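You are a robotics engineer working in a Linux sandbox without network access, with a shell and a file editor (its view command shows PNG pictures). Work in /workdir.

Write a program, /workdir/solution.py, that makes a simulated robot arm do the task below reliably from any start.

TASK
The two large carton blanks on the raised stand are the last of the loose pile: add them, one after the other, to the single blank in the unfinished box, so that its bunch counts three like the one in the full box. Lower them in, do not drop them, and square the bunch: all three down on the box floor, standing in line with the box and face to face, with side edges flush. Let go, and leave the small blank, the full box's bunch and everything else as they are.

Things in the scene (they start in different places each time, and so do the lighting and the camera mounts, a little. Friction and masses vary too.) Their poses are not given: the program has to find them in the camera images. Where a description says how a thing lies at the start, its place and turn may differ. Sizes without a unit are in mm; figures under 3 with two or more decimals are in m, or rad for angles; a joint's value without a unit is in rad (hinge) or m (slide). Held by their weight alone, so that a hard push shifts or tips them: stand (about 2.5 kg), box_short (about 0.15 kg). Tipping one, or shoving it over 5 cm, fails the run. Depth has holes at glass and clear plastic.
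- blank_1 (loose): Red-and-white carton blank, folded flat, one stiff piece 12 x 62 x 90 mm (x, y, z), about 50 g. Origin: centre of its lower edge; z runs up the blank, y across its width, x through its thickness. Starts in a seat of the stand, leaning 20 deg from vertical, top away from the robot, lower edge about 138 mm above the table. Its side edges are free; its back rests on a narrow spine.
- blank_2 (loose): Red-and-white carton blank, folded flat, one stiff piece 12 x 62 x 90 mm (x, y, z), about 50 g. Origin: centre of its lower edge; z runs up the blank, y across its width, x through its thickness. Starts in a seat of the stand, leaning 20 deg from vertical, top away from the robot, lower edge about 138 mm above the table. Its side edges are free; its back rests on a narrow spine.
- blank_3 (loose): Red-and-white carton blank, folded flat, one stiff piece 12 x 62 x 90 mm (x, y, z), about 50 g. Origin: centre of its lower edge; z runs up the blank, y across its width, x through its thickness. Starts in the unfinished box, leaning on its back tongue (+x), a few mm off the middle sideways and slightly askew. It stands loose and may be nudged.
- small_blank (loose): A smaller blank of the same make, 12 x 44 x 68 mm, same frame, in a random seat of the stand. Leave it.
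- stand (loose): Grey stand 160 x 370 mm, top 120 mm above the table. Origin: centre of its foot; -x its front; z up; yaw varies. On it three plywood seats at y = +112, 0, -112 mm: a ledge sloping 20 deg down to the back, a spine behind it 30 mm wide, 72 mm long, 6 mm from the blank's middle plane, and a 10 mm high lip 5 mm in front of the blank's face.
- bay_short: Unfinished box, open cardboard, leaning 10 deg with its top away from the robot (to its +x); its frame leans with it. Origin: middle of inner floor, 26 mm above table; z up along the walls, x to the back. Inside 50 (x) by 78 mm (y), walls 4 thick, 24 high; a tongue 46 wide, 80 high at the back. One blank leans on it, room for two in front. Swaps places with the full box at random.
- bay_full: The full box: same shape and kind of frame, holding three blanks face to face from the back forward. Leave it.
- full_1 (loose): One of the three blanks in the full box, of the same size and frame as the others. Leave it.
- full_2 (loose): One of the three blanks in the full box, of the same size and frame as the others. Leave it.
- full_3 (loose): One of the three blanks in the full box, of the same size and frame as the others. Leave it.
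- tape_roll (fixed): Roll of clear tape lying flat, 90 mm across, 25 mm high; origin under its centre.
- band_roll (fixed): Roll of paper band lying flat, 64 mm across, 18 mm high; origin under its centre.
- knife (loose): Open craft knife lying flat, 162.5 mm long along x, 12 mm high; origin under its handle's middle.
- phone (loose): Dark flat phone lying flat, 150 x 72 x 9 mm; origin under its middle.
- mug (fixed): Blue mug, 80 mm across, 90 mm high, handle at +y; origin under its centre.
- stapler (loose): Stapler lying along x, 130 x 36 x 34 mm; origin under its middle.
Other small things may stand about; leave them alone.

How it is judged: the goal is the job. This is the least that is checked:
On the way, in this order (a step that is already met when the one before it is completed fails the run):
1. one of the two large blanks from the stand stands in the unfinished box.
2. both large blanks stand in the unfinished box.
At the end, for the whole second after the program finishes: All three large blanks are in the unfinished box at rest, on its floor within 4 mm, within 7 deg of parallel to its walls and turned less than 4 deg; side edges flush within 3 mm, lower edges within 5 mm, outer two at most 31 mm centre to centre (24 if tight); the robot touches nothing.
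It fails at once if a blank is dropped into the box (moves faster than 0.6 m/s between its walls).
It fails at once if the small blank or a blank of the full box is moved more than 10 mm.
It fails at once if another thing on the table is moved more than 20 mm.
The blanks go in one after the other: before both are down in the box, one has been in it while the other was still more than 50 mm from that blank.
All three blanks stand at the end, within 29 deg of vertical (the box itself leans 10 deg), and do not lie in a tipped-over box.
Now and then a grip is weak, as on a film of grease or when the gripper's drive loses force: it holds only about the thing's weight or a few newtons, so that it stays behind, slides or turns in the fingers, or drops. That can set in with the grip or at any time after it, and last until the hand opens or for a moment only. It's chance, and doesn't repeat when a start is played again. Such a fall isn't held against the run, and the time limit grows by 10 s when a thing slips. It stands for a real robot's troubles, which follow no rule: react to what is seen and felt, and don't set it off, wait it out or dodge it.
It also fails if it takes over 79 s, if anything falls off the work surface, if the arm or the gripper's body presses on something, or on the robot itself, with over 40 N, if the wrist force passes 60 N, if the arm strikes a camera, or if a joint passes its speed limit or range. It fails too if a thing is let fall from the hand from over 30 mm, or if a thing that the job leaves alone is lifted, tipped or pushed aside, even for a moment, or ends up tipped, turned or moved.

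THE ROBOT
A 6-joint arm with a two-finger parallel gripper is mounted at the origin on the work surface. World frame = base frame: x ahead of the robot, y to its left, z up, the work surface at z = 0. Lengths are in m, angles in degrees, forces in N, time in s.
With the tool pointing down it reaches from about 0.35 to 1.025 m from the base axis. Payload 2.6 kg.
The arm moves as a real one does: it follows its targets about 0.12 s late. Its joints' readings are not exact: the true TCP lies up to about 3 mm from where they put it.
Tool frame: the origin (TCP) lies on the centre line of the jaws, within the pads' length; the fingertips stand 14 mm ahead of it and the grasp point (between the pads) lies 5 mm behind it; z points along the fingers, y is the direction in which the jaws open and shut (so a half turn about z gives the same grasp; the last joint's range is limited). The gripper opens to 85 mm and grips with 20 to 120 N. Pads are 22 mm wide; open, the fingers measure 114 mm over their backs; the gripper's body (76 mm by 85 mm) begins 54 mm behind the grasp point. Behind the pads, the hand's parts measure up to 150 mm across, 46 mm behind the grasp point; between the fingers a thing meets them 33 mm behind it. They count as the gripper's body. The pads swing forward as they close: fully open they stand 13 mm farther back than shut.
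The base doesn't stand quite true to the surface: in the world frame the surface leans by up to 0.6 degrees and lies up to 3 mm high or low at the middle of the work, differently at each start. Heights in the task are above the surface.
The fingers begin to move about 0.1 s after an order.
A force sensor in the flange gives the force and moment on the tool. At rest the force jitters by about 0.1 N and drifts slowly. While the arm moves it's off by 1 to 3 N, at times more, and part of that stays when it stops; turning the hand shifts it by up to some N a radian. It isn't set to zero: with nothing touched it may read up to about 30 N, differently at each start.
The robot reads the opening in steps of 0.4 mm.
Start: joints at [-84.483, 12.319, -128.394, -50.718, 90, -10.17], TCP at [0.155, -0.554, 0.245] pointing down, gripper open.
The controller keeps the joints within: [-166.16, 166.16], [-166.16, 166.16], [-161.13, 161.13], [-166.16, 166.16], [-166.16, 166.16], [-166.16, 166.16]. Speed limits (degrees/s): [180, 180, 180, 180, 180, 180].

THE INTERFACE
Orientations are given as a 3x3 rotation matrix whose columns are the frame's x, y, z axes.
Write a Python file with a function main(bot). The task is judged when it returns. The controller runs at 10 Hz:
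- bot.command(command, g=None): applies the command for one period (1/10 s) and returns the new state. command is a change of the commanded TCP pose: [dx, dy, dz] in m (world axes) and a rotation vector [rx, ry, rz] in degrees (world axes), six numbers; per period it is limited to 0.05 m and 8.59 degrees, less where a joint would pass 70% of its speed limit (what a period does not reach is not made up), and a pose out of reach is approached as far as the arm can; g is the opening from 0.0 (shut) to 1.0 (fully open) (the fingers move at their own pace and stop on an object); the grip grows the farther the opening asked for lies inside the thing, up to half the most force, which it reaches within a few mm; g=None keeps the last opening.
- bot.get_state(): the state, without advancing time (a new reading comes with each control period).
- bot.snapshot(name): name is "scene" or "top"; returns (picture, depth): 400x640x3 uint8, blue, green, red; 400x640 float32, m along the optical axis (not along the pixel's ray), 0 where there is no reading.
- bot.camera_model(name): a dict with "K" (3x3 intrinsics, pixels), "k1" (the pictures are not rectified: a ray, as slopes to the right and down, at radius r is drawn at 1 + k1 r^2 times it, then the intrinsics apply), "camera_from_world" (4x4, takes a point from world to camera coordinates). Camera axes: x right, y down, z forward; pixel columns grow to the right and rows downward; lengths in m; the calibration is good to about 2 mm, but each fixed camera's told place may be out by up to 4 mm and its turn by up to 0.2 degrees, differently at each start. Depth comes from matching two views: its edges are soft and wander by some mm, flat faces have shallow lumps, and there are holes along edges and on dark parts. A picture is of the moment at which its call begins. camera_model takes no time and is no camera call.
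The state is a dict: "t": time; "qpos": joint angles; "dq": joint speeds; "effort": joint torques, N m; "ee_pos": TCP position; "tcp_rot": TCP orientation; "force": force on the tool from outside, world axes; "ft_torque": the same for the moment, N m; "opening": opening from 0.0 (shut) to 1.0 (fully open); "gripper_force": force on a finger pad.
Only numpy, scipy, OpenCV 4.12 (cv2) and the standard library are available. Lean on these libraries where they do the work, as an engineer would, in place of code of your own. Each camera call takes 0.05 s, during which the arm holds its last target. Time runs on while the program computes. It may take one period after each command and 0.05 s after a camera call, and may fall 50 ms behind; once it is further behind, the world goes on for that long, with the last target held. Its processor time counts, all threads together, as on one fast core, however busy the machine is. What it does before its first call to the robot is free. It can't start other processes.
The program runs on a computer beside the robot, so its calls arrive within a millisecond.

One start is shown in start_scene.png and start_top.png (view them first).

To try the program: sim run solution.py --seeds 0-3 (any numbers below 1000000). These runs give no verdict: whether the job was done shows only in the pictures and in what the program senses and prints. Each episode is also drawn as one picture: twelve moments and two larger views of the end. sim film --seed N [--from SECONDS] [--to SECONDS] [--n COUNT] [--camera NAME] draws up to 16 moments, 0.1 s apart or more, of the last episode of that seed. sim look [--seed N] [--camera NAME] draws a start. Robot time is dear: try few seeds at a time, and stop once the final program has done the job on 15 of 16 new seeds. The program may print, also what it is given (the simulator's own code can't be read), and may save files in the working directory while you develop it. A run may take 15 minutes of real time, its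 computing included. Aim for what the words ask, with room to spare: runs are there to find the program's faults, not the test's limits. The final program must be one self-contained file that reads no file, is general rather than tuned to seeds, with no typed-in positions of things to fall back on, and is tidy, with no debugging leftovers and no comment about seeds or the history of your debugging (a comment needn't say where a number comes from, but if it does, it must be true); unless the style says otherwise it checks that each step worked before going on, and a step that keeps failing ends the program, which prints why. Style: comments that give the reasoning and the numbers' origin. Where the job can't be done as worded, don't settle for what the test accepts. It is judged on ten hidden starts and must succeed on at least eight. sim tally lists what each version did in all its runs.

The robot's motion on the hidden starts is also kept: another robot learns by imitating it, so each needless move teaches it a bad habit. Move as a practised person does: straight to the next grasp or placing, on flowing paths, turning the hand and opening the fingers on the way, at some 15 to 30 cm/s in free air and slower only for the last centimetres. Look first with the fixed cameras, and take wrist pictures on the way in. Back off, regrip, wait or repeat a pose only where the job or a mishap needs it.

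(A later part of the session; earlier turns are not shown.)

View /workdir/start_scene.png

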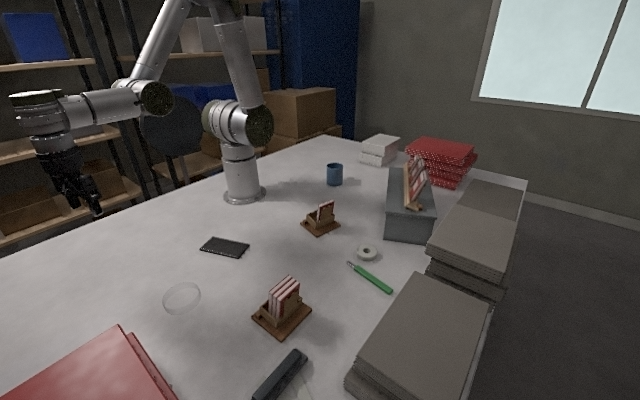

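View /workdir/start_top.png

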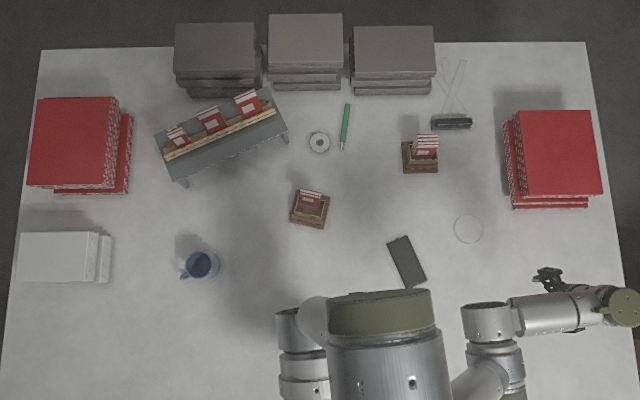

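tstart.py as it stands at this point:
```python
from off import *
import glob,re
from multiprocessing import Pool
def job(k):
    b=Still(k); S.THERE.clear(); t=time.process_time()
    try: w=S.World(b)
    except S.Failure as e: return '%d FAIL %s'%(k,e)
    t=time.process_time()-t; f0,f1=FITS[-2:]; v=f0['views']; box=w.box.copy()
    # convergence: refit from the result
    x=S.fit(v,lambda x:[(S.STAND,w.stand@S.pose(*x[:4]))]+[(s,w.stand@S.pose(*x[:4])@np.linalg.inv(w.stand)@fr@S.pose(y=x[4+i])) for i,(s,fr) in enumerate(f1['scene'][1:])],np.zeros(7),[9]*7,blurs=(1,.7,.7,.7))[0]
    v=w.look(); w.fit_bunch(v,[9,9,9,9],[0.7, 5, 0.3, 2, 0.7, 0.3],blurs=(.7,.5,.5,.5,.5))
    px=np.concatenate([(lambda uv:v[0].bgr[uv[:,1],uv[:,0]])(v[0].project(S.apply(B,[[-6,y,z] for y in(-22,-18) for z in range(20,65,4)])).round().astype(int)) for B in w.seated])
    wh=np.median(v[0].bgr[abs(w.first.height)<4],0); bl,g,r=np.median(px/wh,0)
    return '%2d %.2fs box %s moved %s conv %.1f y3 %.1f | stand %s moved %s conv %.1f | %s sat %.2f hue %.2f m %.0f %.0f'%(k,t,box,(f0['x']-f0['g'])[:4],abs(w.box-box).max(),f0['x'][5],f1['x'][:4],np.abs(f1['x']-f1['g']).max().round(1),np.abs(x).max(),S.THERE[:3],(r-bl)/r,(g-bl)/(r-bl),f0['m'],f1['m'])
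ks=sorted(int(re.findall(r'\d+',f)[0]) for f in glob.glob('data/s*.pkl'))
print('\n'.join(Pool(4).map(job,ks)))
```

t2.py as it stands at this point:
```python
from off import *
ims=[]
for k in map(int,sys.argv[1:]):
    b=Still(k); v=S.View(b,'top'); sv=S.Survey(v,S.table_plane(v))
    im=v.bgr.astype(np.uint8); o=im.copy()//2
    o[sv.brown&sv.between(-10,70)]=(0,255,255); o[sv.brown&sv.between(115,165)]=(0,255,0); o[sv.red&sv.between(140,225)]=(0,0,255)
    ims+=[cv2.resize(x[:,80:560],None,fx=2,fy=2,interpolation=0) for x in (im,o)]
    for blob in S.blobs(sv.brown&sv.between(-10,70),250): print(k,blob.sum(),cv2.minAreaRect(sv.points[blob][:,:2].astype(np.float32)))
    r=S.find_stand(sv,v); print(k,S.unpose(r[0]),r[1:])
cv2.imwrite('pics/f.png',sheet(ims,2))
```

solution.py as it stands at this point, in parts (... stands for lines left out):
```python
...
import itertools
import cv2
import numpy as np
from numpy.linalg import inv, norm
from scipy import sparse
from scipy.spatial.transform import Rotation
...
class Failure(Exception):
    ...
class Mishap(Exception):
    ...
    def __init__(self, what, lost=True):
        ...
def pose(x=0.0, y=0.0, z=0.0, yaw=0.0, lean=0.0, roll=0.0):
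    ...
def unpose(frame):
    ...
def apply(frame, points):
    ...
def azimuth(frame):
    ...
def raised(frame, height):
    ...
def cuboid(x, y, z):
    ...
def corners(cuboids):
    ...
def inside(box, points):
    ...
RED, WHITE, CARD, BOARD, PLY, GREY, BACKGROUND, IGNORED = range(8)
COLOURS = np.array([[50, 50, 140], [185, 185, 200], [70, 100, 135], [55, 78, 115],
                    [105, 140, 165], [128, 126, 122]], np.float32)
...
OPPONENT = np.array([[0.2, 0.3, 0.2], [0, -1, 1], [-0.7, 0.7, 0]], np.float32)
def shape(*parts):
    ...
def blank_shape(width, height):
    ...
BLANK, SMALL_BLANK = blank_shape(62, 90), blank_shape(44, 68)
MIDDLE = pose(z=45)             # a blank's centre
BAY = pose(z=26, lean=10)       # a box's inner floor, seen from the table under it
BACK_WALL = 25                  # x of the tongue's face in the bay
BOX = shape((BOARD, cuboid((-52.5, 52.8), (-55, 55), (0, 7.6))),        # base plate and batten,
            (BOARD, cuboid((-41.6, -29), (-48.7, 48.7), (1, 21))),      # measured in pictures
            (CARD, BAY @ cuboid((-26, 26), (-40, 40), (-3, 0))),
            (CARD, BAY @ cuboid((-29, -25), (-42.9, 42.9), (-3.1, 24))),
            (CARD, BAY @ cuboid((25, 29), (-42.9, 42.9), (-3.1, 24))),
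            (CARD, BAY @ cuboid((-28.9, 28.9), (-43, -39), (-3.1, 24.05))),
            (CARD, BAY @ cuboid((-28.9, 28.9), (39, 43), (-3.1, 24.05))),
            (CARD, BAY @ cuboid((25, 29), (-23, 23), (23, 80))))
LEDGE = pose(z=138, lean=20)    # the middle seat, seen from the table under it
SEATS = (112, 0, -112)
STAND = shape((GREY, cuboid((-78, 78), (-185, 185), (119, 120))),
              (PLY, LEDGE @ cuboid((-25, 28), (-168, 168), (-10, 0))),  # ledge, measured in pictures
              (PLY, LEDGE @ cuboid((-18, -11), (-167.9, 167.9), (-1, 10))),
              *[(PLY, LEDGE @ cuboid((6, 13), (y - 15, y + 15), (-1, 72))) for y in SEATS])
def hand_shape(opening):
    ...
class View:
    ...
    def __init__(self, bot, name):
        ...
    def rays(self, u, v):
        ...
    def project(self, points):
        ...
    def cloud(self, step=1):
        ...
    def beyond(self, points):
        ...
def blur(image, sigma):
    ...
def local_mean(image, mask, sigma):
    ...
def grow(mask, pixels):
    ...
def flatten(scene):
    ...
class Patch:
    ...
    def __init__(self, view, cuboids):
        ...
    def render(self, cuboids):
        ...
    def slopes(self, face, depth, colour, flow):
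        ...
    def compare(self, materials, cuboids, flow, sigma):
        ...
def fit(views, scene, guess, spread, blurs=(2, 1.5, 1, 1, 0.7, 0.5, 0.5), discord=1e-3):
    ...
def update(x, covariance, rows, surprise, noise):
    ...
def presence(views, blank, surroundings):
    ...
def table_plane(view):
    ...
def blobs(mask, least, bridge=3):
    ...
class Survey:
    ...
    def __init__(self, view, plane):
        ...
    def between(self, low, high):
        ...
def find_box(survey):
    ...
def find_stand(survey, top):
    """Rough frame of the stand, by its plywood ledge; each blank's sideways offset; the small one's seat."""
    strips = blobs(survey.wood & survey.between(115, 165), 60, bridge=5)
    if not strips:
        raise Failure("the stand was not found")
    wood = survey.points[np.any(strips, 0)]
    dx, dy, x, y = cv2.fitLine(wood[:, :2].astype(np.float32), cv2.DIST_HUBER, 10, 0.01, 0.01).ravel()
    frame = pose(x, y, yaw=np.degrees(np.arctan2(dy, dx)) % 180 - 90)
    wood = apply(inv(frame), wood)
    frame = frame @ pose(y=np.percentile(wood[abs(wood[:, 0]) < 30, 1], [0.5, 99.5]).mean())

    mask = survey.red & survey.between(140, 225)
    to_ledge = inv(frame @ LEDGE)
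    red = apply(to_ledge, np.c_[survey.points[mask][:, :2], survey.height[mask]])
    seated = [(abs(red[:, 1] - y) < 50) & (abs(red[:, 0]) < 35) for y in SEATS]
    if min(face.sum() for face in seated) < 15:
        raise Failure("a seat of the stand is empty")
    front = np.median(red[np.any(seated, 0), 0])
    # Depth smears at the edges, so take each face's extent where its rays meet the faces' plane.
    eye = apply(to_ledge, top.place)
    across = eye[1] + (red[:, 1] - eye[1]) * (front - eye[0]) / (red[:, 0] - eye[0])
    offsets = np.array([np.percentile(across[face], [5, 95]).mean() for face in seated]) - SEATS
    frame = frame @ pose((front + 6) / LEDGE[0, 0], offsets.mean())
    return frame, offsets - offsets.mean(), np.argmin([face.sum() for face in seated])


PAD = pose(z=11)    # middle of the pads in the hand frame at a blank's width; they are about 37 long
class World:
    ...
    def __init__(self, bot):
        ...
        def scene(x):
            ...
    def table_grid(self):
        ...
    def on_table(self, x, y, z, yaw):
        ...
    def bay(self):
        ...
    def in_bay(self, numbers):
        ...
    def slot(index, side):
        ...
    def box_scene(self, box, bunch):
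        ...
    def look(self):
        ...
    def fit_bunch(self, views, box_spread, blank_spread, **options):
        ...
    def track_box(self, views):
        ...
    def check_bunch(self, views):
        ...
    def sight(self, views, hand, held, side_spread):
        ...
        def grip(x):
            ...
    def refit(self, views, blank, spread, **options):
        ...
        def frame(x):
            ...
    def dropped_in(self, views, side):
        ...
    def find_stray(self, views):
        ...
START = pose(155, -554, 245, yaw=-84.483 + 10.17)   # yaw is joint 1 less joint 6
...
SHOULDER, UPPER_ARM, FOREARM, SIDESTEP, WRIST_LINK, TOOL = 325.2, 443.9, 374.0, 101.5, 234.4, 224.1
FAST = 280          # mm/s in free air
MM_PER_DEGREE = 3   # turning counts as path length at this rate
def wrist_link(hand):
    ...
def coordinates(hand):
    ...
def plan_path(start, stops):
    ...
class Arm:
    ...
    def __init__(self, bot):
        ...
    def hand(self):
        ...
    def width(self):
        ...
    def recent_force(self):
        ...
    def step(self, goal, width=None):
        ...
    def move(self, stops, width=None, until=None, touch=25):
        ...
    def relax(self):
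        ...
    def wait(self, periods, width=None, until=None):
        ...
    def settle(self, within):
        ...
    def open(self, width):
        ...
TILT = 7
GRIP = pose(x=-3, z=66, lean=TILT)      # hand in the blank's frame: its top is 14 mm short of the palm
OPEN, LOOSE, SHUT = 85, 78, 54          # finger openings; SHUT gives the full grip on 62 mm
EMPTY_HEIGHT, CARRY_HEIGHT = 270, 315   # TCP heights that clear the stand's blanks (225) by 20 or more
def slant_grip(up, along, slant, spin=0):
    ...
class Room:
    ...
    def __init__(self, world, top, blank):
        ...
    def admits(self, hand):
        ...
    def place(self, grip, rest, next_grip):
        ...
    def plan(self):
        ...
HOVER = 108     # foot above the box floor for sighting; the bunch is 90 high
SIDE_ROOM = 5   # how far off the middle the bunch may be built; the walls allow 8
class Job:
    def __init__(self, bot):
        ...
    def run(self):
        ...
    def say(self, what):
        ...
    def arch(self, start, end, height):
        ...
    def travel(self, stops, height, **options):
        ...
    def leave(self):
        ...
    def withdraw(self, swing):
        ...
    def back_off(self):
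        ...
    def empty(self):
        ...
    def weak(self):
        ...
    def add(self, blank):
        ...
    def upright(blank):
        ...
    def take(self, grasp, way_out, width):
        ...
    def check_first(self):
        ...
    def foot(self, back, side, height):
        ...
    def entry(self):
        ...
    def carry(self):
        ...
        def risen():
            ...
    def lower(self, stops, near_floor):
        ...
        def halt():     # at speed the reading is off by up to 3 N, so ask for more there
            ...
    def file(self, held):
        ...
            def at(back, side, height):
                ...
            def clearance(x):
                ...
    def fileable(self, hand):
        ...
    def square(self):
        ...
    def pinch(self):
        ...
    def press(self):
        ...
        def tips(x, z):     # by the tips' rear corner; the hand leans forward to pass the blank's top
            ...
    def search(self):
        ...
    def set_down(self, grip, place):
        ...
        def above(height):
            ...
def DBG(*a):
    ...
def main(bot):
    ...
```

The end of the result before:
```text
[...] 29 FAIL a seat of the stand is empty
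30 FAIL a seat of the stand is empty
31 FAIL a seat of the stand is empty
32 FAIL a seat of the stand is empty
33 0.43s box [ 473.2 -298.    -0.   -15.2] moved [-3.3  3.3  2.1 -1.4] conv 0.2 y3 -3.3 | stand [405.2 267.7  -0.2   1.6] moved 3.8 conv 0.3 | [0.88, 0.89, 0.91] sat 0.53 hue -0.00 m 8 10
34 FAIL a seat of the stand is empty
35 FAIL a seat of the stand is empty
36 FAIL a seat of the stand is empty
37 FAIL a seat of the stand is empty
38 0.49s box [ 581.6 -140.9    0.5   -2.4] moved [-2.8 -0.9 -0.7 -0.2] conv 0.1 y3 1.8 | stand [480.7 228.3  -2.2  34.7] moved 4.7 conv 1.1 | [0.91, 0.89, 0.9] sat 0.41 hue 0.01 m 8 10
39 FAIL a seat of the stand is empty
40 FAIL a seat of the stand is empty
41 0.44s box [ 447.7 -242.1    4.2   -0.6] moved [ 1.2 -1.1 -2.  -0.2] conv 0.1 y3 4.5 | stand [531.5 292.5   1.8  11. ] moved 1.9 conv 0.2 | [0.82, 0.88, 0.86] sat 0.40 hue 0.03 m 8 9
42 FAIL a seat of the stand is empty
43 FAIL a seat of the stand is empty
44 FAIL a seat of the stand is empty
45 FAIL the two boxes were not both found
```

```bash
cd /workdir && export OMP_NUM_THREADS=1 OPENBLAS_NUM_THREADS=1 && python - <<'E'
s=open('solution.py').read()
s=s.replace('''    strips = blobs(survey.wood & survey.between(115, 165), 60, bridge=5)
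    if not strips:
        raise Failure("the stand was not found")
    wood = survey.points[np.any(strips, 0)]
''','''    faces = survey.red & survey.between(140, 225)
    strips = blobs(survey.wood & survey.between(115, 165), 200, bridge=5)
    if not strips:
        raise Failure("the stand was not found")
    wood = survey.points[max(strips, key=lambda strip: (grow(strip, 4) & faces).sum())]
''')
s=s.replace('''    mask = survey.red & survey.between(140, 225)
    to_ledge = inv(frame @ LEDGE)
    red = apply(to_ledge, np.c_[survey.points[mask][:, :2], survey.height[mask]])
''','''    to_ledge = inv(frame @ LEDGE)
    red = apply(to_ledge, np.c_[survey.points[faces][:, :2], survey.height[faces]])
''')
open('solution.py','w').write(s)
E
sed -i 's/sv.brown&sv.between(-10,70)/sv.warm\&sv.between(-10,70)/g; s/sv.brown/sv.wood/' t2.py; python t2.py 45 7; python tstart.py
```

View /workdir/pics/f.png

```text
45 519 ((837.8739013671875, 257.474365234375), (139.9655303955078, 274.5435791015625), 33.2115478515625)
45 366 ((834.1173095703125, 12.670944213867188), (44.06624221801758, 219.8607635498047), 11.493779182434082)
45 567 ((812.1715698242188, -256.8001403808594), (244.28431701660156, 20.151079177856445), 89.68215942382812)
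45 2009 ((577.7864990234375, 660.6976318359375), (215.4340362548828, 365.32855224609375), 52.255558013916016)
45 973 ((635.64111328125, -164.70382690429688), (117.75987243652344, 149.96530151367188), 76.83485412597656)
45 1216 ((513.1973266601562, -670.471923828125), (369.92730712890625, 210.30458068847656), 34.432945251464844)
45 1186 ((491.314208984375, -326.28155517578125), (116.65972900390625, 118.80980682373047), 74.29081726074219)
45 346 ((434.40606689453125, 721.0682983398438), (35.39369201660156, 131.9390869140625), 2.9820034503936768)
45 [472.5 179.1   0.   19.5   0.    0. ] (array([ 0.3, -0.2, -0.1]), np.int64(1))
7 214 ((805.6029052734375, 319.9169006347656), (172.2696075439453, 15.87165641784668), 88.24116516113281)
7 413 ((822.2500610351562, -10.672752380371094), (42.182376861572266, 161.40487670898438), 14.594213485717773)
7 1863 ((559.5933227539062, 663.05908203125), (207.25559997558594, 348.5478210449219), 49.435546875)
7 676 ((810.5760498046875, -258.027587890625), (250.62860107421875, 29.512451171875), 89.94562530517578)
7 1072 ((492.277587890625, -669.7319946289062), (369.7023620605469, 198.88418579101562), 41.70772933959961)
7 809 ((608.3850708007812, -180.3042449951172), (112.51406860351562, 108.67813873291016), 30.59670639038086)
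7 1088 ((411.685302734375, -92.99586486816406), (115.00553131103516, 108.42418670654297), 77.26555633544922)
7 [622.4 314.9   0.   -1.6   0.    0. ] (array([ 1.1, -1. , -0. ]), np.int64(0))
 0 0.54s box [525.8 -18.6   7.1 -16.6] moved [-8.5  0.9  1.  -0.3] conv 0.1 y3 5.6 | stand [565.3 355.9  12.7  40.4] moved 6.2 conv 0.6 | [0.79, 0.82, 0.85] sat 0.52 hue -0.02 m 8 12
 1 0.47s box [ 541.4 -110.6   -5.5   -6.3] moved [-7.2 -1.3  0.6 -1. ] conv 0.0 y3 -1.1 | stand [475.1 198.9  -2.1  16.1] moved 4.6 conv 0.4 | [0.8, 0.9, 0.92] sat 0.54 hue 0.02 m 9 11
 2 0.48s box [ 401.1 -302.    -2.8   -7.2] moved [-4.4  3.8  1.9  0.9] conv 0.2 y3 2.0 | stand [571.2 260.4   4.   17.7] moved 4.3 conv 0.4 | [0.89, 0.78, 0.83] sat 0.47 hue 0.03 m 9 11
 3 0.46s box [ 429.  -146.9   -3.   -17.4] moved [-1.6  2.8  0.8  0.1] conv 0.2 y3 2.9 | stand [565.6 129.3   0.7   4.6] moved 1.8 conv 0.3 | [0.91, 0.91, 0.88] sat 0.48 hue 0.01 m 10 11
 4 0.45s box [489.1   9.4   4.4   3.2] moved [-2.8  1.7  1.6  2. ] conv 0.1 y3 5.1 | stand [493.6 283.3   4.5   4. ] moved 4.2 conv 0.5 | [0.82, 0.85, 0.92] sat 0.53 hue 0.02 m 8 9
 5 0.60s box [ 612.5 -294.6   -4.4  -17.4] moved [-1.2  1.7  0.5  0.7] conv 0.3 y3 5.6 | stand [526.  277.1   2.   44.8] moved 4.4 conv 0.2 | [0.87, 0.87, 0.83] sat 0.50 hue 0.02 m 9 12
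 6 0.54s box [ 590.8 -352.6    1.6    1.1] moved [ 0.5  2.4 -0.5  0.5] conv 0.1 y3 3.8 | stand [557.4 219.1   3.1  16.9] moved 2.9 conv 0.2 | [0.92, 0.84, 0.89] sat 0.52 hue 0.02 m 7 9
 7 0.47s box [410.6 -90.8   1.6 -12.7] moved [-1.   2.2 -0.9 -0. ] conv 0.2 y3 4.9 | stand [621.5 315.4   6.8  -1.4] moved 2.4 conv 0.1 | [0.84, 0.89, 0.81] sat 0.46 hue -0.00 m 9 10
 8 0.47s box [ 512.9 -335.    -2.9    8.9] moved [ 1.5 -1.4 -0.  -0.1] conv 0.1 y3 -1.7 | stand [447.4 199.4  -3.1   8. ] moved 2.2 conv 0.1 | [0.88, 0.9, 0.93] sat 0.55 hue -0.01 m 7 8
 9 0.54s box [589.6  -5.2   1.2  -9.3] moved [-12.6   1.3   0.3  -0.4] conv 0.3 y3 0.2 | stand [577.6 309.1   3.4  36.4] moved 7.6 conv 0.6 | [0.86, 0.75, 0.8] sat 0.54 hue -0.01 m 10 12
10 0.51s box [ 489.2 -247.9   -0.2    6.9] moved [-2.1  4.4  1.3 -0.3] conv 0.2 y3 1.2 | stand [600.6 279.5   3.7  17.5] moved 4.2 conv 0.3 | [0.87, 0.84, 0.73] sat 0.50 hue 0.01 m 8 9
11 0.49s box [406.7 -97.3  -2.7 -15.1] moved [ 0.5 -0.5 -2.1  0.5] conv 0.0 y3 1.8 | stand [539.3 117.   -2.1  19.1] moved 2.7 conv 0.2 | [0.8, 0.88, 0.83] sat 0.56 hue 0.02 m 8 8
15 0.45s box [ 502.3 -221.1   -5.6    9. ] moved [-1.2 -0.8 -1.7  1. ] conv 0.1 y3 -3.5 | stand [480.4 204.9  -0.6  -2.7] moved 2.5 conv 0.2 | [0.85, 0.88, 0.88] sat 0.34 hue 0.03 m 8 7
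17 0.52s box [ 513.  -382.    -4.6  -12.4] moved [ 3.3 -0.2 -3.4  1.2] conv 0.1 y3 -4.0 | stand [570.2 283.2   3.3  32.5] moved 2.7 conv 0.3 | [0.89, 0.83, 0.79] sat 0.46 hue 0.02 m 8 10
18 0.47s box [423.9 -97.7  -0.6   3.8] moved [-0.6 -0.3 -1.2 -0.7] conv 0.0 y3 1.3 | stand [465.  190.1   1.6  39.5] moved 2.5 conv 0.1 | [0.85, 0.9, 0.88] sat 0.53 hue -0.02 m 8 9
19 0.52s box [ 494.3 -268.2   -1.2  -15.7] moved [-4.5  0.1 -0.7 -0. ] conv 0.3 y3 5.0 | stand [448.  256.1   3.   30.9] moved 3.2 conv 0.1 | [0.82, 0.87, 0.88] sat 0.48 hue 0.04 m 11 8
20 0.56s box [ 592.  -300.7    4.7   -3.7] moved [-2.8  2.8  2.6  0.1] conv 0.0 y3 -3.1 | stand [518.1 223.3   0.2  42.1] moved 5.7 conv 0.6 | [0.92, 0.92, 0.93] sat 0.56 hue -0.02 m 8 9
21 0.55s box [ 556.3 -175.5    5.3   -4.3] moved [-1.3 -2.1 -1.3 -1.4] conv 0.4 y3 0.9 | stand [528.  203.3   5.1  20.4] moved 5.5 conv 0.2 | [0.92, 0.87, 0.83] sat 0.28 hue 0.02 m 9 10
22 0.56s box [ 539.1 -189.9    0.1  -12.1] moved [-1.3  2.7  0.1  1.6] conv 0.2 y3 0.2 | stand [475.4 279.9   0.3  39.2] moved 3.3 conv 0.2 | [0.85, 0.86, 0.83] sat 0.52 hue -0.03 m 9 10
23 0.48s box [572.1 -79.8   5.4 -16.8] moved [-1.   2.4 -0.9  0.8] conv 0.1 y3 -3.0 | stand [589.5 211.1   4.4   4.4] moved 2.0 conv 0.2 | [0.87, 0.87, 0.88] sat 0.49 hue 0.04 m 8 9
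24 0.47s box [ 436.2 -257.7   -6.8    1.1] moved [-0.4  2.6 -0.4  1.5] conv 0.1 y3 -5.1 | stand [565.  265.1  -0.7  -1. ] moved 1.9 conv 0.1 | [0.9, 0.91, 0.92] sat 0.50 hue 0.02 m 9 11
25 0.51s box [ 442.1 -204.7   -3.9   -6.2] moved [-2.6  1.  -0.2 -0.8] conv 0.1 y3 -5.3 | stand [604.9 258.5  -4.7  36.6] moved 4.7 conv 0.3 | [0.9, 0.88, 0.9] sat 0.46 hue 0.01 m 7 7
26 0.46s box [548.7  29.4  -4.6   9. ] moved [-5.2  0.6  0.2 -1.5] conv 0.0 y3 -3.1 | stand [504.1 295.   -3.   15.4] moved 1.9 conv 0.1 | [0.81, 0.87, 0.84] sat 0.51 hue 0.02 m 8 10
27 0.52s box [ 452.2 -100.     3.3  -17.1] moved [-1.2  1.1 -1.   1.7] conv 0.1 y3 5.4 | stand [533.4 295.    6.6  34.1] moved 1.7 conv 0.3 | [0.81, 0.83, 0.88] sat 0.45 hue 0.02 m 9 9
28 0.47s box [ 568.  -344.4    1.    -6.9] moved [ 1.8  0.7 -2.6 -0.2] conv 0.1 y3 5.1 | stand [592.6 297.    3.1   7.1] moved 4.1 conv 0.2 | [0.91, 0.9, 0.89] sat 0.53 hue 0.01 m 9 8
29 0.50s box [ 622.6 -252.4    0.1   -7.9] moved [ 0.2 -0.  -2.1  0.8] conv 0.1 y3 -3.4 | stand [508.9 252.2  -2.7  23.7] moved 2.5 conv 0.5 | [0.88, 0.76, 0.85] sat 0.51 hue 0.00 m 9 11
30 0.49s box [507.6 -58.4  -3.2 -12.5] moved [ 2.2  0.8 -2.2  0.3] conv 0.1 y3 4.4 | stand [610.6 229.3  -3.1  34.1] moved 2.7 conv 0.2 | [0.81, 0.82, 0.81] sat 0.51 hue 0.03 m 9 9
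31 0.50s box [ 582.3 -225.8    5.8   -2.3] moved [-9.6  2.2  1.1  0.7] conv 0.0 y3 1.3 | stand [547.7 170.7   7.3   3.4] moved 3.4 conv 0.4 | [0.86, 0.89, 0.88] sat 0.56 hue 0.01 m 7 7
32 0.48s box [ 399.7 -204.9    1.7    0.1] moved [-1.4 -0.9 -1.8  0.3] conv 0.1 y3 -5.4 | stand [378.9 333.    2.3   9.6] moved 4.5 conv 0.8 | [0.84, 0.86, 0.87] sat 0.53 hue 0.02 m 9 11
33 0.48s box [ 473.2 -298.    -0.   -15.2] moved [-3.3  3.3  2.1 -1.4] conv 0.2 y3 -3.3 | stand [405.2 267.7  -0.2   1.6] moved 3.8 conv 0.3 | [0.88, 0.89, 0.91] sat 0.53 hue -0.00 m 8 10
34 0.55s box [ 564.2 -263.8   -2.1    3.9] moved [-1.7  0.2 -1.   0.4] conv 0.1 y3 -2.8 | stand [476.5 363.1   0.6  37.9] moved 1.5 conv 0.1 | [0.89, 0.86, 0.84] sat 0.42 hue 0.01 m 7 7
35 0.52s box [ 433.2 -300.6   -0.9    2.1] moved [-0.9 -1.4 -2.6 -0.9] conv 0.0 y3 4.8 | stand [430.6 307.7   2.   18.4] moved 2.4 conv 0.2 | [0.87, 0.92, 0.93] sat 0.49 hue 0.01 m 7 10
36 0.52s box [572.4 -13.6   0.7   9. ] moved [ 1.9  2.4 -0.2 -0.5] conv 0.1 y3 -1.2 | stand [452.  239.9   2.   27.9] moved 1.0 conv 0.1 | [0.85, 0.83, 0.89] sat 0.41 hue 0.00 m 9 8
37 0.50s box [606.5 -76.1  -2.   -2.5] moved [ 3.   1.3 -1.5 -2.3] conv 0.5 y3 -5.9 | stand [484.1 250.9  -4.9  17.1] moved 2.5 conv 0.3 | [0.87, 0.83, 0.88] sat 0.54 hue 0.01 m 8 10
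38 0.54s box [ 581.6 -140.9    0.5   -2.4] moved [-2.8 -0.9 -0.7 -0.2] conv 0.1 y3 1.8 | stand [479.4 228.   -1.4  34.1] moved 4.1 conv 0.3 | [0.91, 0.88, 0.89] sat 0.43 hue 0.03 m 8 7
39 0.51s box [ 387.1 -290.8   -3.1    7. ] moved [ 0.4  0.  -0.2 -0.6] conv 0.2 y3 -1.0 | stand [507.1 292.    3.6  25. ] moved 2.9 conv 0.3 | [0.87, 0.84, 0.78] sat 0.52 hue -0.01 m 9 7
40 0.49s box [ 454.9 -160.6    2.   -13.1] moved [ 1.8  5.8 -0.3  0.7] conv 0.1 y3 -2.8 | stand [452.7 382.4   2.8  41.3] moved 3.7 conv 0.4 | [0.81, 0.73, 0.78] sat 0.47 hue 0.02 m 8 11
41 0.45s box [ 447.7 -242.1    4.2   -0.6] moved [ 1.2 -1.1 -2.  -0.2] conv 0.1 y3 4.5 | stand [531.4 292.5   1.9  10.9] moved 1.4 conv 0.3 | [0.82, 0.88, 0.85] sat 0.40 hue 0.03 m 8 9
42 0.46s box [ 423.8 -366.7    1.     4.5] moved [-0.5  3.3  0.9  0.1] conv 0.0 y3 -5.4 | stand [440.4 198.3   4.7  15.5] moved 2.2 conv 0.2 | [0.87, 0.83, 0.85] sat 0.36 hue 0.03 m 8 8
43 0.54s box [550.4  27.3   6.2  -3.3] moved [-11.9   1.   -1.   -0.5] conv 0.1 y3 3.2 | stand [573.  305.6   8.   41.8] moved 2.1 conv 0.1 | [0.88, 0.88, 0.77] sat 0.57 hue 0.01 m 8 9
44 0.49s box [ 636.4 -161.2   -0.   -11.8] moved [-3.6  2.7  0.1  0.1] conv 0.1 y3 -2.6 | stand [527.2 174.3  -1.9   2.8] moved 3.6 conv 0.6 | [0.83, 0.82, 0.85] sat 0.50 hue 0.03 m 10 10
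45 FAIL the two boxes were not both found
```

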